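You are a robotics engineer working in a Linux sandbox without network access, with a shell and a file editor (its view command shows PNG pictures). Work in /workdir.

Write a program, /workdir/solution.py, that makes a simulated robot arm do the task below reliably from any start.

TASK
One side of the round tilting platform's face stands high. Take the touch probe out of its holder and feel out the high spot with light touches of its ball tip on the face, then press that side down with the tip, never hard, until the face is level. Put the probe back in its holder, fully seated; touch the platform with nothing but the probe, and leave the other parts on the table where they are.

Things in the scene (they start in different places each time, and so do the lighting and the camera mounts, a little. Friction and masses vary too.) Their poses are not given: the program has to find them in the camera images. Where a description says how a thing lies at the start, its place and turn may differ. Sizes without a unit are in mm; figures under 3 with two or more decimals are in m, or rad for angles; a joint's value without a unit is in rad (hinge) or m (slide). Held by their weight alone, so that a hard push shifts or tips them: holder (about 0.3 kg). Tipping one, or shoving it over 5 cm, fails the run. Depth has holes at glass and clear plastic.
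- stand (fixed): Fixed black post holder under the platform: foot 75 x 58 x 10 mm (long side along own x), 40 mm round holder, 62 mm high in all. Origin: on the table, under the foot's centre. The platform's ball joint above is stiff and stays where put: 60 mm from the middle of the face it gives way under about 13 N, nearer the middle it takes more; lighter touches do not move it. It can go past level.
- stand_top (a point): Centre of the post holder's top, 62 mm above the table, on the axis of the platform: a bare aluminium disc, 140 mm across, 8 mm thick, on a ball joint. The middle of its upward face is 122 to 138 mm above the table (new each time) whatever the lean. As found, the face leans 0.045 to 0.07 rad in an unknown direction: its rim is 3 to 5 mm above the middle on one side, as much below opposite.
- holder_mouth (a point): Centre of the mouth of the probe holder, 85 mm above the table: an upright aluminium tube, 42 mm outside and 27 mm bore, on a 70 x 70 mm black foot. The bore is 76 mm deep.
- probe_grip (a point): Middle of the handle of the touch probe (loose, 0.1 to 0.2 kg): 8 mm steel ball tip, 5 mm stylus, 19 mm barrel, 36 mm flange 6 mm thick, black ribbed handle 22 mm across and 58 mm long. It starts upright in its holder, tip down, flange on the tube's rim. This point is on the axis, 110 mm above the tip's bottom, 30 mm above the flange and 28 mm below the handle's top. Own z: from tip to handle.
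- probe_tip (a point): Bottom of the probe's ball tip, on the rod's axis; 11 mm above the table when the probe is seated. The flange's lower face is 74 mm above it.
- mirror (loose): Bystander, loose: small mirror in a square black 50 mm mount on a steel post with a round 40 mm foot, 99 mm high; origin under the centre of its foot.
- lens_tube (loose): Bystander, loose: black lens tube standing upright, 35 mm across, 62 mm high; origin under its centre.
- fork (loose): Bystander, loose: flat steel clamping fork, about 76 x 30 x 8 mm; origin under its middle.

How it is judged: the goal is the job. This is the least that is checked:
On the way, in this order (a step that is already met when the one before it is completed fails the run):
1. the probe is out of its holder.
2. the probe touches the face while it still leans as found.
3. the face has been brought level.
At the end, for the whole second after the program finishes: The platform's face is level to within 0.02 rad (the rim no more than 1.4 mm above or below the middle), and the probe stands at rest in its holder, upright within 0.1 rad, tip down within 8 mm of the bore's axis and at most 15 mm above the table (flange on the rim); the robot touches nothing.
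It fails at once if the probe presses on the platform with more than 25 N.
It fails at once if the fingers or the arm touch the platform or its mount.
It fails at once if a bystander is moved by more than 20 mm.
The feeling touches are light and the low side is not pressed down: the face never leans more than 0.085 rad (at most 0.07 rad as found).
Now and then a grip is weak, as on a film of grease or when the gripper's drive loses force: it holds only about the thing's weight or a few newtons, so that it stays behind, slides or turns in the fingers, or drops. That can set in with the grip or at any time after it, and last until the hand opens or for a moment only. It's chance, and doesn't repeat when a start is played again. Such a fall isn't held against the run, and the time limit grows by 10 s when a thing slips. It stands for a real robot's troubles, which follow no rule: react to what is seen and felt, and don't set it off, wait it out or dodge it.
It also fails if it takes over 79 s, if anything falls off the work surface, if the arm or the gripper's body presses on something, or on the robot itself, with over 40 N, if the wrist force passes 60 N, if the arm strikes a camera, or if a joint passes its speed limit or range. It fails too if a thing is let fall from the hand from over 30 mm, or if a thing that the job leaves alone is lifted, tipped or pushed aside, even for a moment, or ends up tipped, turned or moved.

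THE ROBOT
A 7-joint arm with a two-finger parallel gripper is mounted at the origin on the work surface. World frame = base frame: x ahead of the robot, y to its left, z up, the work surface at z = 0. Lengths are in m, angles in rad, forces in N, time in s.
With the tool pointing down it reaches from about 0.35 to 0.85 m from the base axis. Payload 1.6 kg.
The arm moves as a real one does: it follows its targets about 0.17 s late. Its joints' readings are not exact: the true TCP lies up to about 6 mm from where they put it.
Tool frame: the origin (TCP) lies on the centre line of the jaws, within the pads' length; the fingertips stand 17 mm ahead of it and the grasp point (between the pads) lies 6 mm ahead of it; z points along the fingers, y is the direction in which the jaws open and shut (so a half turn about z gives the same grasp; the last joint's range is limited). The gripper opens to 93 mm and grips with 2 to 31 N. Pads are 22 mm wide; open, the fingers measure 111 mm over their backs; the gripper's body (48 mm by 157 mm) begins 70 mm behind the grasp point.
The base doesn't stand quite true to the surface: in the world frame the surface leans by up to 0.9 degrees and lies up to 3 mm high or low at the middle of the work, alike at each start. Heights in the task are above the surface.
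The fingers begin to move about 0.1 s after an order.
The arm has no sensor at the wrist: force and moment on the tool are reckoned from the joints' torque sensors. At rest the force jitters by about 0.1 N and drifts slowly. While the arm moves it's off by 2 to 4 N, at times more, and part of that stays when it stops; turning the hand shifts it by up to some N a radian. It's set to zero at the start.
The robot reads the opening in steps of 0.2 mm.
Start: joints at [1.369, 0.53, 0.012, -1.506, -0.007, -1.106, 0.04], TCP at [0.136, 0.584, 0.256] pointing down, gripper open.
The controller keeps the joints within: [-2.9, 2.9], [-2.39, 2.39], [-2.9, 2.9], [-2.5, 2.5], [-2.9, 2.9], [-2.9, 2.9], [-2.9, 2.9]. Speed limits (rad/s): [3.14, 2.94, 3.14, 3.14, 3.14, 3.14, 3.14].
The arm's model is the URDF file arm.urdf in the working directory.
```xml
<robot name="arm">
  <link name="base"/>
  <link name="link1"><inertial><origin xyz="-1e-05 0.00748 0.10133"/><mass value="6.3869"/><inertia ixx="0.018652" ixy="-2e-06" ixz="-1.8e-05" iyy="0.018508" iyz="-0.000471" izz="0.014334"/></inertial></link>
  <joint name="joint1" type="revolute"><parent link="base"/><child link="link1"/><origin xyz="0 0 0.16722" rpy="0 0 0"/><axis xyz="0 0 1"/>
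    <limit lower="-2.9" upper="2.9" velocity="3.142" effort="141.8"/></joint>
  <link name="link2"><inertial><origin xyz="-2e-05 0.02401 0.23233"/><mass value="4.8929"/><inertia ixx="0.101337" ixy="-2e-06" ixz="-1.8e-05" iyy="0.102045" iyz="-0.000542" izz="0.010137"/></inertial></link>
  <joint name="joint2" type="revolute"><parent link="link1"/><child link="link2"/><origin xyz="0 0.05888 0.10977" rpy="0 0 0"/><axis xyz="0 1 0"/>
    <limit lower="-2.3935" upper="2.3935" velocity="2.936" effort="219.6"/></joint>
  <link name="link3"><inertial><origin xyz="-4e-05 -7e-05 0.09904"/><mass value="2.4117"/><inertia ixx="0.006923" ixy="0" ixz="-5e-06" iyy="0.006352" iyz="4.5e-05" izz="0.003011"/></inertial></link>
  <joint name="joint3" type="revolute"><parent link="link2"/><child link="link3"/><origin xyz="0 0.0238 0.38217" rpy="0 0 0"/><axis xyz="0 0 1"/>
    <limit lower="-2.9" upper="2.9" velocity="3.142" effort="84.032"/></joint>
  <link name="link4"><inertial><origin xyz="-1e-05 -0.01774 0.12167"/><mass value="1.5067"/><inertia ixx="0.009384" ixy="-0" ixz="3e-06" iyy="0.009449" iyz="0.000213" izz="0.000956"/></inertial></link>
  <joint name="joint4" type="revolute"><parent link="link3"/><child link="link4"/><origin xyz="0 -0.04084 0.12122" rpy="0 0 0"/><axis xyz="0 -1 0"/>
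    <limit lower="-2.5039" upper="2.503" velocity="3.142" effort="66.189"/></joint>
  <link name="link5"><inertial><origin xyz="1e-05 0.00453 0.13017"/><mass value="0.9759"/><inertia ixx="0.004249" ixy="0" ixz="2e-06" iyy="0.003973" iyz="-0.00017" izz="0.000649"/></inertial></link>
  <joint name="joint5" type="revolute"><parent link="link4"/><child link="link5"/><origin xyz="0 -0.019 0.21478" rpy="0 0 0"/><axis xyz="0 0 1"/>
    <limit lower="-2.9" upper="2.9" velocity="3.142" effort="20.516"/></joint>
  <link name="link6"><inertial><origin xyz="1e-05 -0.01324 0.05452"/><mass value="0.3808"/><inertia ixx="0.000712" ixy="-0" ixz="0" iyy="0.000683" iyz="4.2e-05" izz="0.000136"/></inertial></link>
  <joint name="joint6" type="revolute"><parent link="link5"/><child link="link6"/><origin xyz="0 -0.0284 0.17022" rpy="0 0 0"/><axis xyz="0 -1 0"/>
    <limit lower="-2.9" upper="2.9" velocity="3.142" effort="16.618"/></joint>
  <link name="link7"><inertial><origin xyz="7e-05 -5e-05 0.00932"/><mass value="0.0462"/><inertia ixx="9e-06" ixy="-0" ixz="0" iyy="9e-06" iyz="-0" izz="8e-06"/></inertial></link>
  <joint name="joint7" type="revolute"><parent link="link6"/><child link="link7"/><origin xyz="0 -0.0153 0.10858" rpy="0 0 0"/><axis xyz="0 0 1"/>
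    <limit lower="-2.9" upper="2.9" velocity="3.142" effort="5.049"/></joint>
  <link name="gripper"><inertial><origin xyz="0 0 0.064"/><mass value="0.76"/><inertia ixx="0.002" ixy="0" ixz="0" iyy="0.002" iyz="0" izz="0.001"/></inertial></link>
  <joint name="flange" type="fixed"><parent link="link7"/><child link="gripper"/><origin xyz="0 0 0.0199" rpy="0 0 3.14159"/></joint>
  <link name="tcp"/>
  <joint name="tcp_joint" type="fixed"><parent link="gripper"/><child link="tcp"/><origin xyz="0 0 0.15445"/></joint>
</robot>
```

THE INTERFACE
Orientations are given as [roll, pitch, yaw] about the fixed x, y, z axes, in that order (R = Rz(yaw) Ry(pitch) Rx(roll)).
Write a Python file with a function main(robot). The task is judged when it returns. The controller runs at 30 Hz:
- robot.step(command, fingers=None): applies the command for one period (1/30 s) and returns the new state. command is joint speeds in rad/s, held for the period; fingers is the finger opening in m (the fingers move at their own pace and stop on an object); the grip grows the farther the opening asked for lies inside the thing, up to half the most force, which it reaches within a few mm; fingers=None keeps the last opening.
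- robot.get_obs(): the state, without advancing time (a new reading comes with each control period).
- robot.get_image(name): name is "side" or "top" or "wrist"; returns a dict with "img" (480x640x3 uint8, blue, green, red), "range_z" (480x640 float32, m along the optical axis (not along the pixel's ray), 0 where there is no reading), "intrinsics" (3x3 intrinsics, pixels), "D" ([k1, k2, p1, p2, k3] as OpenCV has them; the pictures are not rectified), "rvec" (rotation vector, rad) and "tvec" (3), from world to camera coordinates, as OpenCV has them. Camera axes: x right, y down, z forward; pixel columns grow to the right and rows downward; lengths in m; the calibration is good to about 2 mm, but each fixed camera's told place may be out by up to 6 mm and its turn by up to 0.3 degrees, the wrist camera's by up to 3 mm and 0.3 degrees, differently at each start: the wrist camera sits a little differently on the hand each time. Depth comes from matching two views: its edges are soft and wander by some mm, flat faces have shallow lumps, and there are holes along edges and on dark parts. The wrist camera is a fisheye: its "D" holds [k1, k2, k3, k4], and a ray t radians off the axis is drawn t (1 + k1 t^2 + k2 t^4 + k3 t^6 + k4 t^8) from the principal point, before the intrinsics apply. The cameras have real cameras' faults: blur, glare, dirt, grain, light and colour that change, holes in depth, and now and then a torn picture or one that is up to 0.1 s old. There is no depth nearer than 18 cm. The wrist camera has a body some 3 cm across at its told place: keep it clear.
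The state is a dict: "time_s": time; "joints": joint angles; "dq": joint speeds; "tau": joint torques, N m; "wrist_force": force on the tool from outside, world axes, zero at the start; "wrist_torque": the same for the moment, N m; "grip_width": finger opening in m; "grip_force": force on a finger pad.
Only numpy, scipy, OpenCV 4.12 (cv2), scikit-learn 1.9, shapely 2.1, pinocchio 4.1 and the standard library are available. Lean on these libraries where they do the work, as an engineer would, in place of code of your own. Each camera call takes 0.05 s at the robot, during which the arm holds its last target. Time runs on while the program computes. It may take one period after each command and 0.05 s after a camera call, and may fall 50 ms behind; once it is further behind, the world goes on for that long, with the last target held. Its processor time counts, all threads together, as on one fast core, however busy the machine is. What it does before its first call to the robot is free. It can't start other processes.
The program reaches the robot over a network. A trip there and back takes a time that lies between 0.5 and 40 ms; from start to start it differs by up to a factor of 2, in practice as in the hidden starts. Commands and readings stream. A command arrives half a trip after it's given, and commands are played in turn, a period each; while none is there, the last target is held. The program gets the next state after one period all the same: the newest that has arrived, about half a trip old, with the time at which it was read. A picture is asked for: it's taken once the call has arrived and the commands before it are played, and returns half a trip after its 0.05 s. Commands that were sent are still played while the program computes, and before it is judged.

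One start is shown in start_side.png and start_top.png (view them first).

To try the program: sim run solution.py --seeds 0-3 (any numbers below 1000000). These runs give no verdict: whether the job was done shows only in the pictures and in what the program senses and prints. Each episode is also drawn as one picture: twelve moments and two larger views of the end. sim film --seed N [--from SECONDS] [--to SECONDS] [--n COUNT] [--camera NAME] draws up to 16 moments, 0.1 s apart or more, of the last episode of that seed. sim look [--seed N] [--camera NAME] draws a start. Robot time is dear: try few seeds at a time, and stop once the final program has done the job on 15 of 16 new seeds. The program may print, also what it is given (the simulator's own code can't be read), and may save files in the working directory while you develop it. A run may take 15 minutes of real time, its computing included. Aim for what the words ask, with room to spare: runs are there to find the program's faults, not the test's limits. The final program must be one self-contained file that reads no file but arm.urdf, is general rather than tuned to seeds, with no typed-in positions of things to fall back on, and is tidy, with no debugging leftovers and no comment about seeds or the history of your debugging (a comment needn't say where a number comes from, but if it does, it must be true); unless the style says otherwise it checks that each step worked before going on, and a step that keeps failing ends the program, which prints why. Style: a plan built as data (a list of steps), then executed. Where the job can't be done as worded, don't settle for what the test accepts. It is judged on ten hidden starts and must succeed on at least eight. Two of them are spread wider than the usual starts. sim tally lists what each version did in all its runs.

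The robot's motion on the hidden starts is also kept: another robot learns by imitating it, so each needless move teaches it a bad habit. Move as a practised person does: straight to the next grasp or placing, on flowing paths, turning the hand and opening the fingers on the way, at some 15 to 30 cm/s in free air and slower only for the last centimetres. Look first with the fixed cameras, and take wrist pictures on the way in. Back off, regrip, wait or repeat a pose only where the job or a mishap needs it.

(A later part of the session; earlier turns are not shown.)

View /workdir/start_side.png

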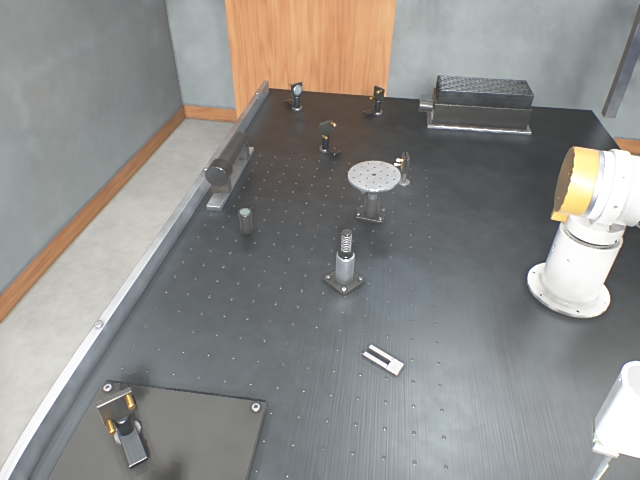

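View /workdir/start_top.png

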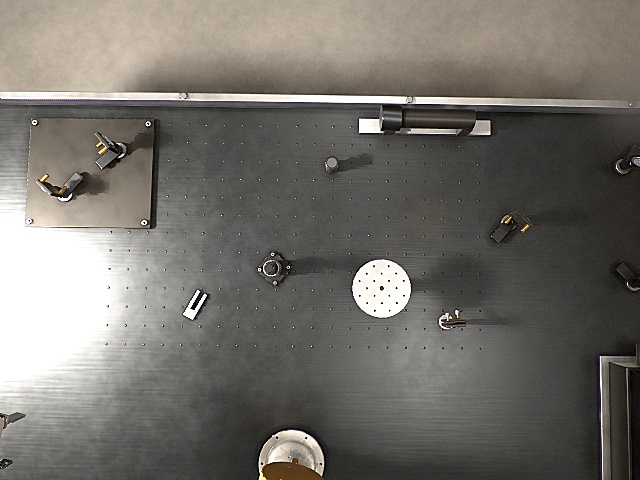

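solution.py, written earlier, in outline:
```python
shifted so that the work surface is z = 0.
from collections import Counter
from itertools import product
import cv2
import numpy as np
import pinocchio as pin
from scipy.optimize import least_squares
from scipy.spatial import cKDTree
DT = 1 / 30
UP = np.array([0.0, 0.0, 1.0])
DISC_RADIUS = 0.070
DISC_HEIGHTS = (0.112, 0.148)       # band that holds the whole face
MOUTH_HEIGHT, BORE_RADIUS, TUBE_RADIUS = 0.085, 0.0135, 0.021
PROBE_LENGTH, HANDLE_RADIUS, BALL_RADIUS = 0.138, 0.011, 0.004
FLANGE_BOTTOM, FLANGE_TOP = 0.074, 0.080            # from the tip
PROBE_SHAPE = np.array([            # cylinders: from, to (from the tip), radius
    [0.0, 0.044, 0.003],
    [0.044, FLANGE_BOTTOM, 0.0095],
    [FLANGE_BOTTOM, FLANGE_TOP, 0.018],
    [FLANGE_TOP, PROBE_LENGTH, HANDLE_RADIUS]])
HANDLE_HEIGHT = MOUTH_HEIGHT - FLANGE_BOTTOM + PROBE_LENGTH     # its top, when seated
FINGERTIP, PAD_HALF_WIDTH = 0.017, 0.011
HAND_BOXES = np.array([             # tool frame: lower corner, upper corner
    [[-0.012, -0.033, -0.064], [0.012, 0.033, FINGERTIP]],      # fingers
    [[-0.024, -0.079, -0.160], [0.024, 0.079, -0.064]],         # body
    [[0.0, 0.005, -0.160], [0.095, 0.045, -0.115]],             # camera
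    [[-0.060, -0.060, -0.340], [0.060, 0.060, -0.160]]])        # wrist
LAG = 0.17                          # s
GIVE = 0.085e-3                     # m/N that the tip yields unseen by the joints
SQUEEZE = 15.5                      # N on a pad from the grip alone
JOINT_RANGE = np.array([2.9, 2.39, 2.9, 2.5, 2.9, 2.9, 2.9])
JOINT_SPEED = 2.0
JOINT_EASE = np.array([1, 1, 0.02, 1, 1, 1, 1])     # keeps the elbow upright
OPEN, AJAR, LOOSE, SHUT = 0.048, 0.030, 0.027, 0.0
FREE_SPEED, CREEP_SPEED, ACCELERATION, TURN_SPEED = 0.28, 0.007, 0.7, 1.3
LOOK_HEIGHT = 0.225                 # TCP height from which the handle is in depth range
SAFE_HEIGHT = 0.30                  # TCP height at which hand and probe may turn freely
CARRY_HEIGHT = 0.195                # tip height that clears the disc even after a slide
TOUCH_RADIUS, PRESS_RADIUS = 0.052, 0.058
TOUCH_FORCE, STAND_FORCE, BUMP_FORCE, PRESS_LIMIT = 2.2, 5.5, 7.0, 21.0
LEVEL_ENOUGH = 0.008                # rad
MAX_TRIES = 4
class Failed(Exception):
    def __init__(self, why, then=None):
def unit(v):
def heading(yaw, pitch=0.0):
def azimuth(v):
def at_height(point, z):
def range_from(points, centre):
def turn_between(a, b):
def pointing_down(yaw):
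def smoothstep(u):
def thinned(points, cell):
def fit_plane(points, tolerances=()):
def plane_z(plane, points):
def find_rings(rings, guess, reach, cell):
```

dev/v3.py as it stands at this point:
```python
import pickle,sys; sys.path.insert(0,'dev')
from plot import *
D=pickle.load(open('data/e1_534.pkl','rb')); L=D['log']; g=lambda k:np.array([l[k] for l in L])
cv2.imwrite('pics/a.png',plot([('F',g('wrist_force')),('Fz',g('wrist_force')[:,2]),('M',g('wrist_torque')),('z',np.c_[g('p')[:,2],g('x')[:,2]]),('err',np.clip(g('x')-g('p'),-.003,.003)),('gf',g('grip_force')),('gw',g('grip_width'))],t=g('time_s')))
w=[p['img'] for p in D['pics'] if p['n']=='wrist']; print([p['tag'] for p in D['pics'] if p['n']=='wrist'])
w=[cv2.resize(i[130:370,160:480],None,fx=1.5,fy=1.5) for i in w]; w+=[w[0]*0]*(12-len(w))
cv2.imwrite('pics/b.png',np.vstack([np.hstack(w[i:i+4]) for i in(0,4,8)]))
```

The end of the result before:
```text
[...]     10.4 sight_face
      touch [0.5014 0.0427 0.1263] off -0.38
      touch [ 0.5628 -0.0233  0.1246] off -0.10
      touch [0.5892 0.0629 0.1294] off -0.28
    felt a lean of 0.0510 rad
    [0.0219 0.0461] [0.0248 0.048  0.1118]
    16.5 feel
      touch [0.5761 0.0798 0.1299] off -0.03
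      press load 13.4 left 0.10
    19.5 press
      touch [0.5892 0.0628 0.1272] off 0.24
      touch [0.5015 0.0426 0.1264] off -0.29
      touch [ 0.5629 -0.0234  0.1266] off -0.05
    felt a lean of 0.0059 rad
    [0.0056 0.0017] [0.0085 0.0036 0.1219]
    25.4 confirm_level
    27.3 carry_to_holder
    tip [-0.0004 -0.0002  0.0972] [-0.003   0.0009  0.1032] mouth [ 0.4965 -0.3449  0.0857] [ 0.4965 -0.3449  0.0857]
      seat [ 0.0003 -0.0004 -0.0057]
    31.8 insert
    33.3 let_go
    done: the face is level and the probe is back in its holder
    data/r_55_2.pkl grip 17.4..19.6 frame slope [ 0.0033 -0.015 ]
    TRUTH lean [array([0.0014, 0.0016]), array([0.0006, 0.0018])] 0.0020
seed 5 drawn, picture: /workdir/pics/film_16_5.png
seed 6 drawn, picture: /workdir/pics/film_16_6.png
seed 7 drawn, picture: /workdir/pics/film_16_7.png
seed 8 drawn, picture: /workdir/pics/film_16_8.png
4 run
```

```bash
cd /workdir; cat > dev/off.py <<'E'
import pickle,numpy as np,cv2,pinocchio as pin,glob,sys,types
np.set_printoptions(precision=4,suppress=True,linewidth=170)
sys.path.insert(0,'.'); import solution as S
class R:
    def get_obs(s): return s.p['obs']
    def get_image(s,n): return s.p
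def view(D,p):
    r=R(); r.p=p; a=S.Arm(r); a.set_frame(pin.SE3(D['frame'])); return a,S.View(a,p['n'])
E
cat > dev/v7.py <<'E'
exec(open('dev/off.py').read())
T=[]
for f in sorted(glob.glob('data/r_*')):
    D=pickle.load(open(f,'rb'))
    for p in [p for p in D['pics'] if any(k in p['tag'] for k in('sight','insert','carry','put_back'))][:2]:
        a,v=view(D,p); h=a.measured; P=(v.points-h.translation)@h.rotation; P=P[(np.hypot(P[:,0],P[:,1])<.04)&(P[:,2]<.18)]
        im=np.full((480,200,3),255,'u1')
        for q in P: cv2.circle(im,(int(100+q[0]*3000),int((q[2]-.03)*3000)),1,(0,0,200),-1)
        cv2.line(im,(0,201),(200,201),(0,200,0))
        z=p['range_z'][225:275,272:322]
        T.append(np.vstack([im,cv2.resize(cv2.applyColorMap(np.clip((z-.15)/.3*255,0,255).astype('u1'),cv2.COLORMAP_TURBO),(200,200),interpolation=0),cv2.resize(p['img'][225:275,272:322],(200,200))]))
cv2.imwrite('pics/a.png',np.hstack(T))
E
python3 dev/v7.py
```

View /workdir/pics/a.png

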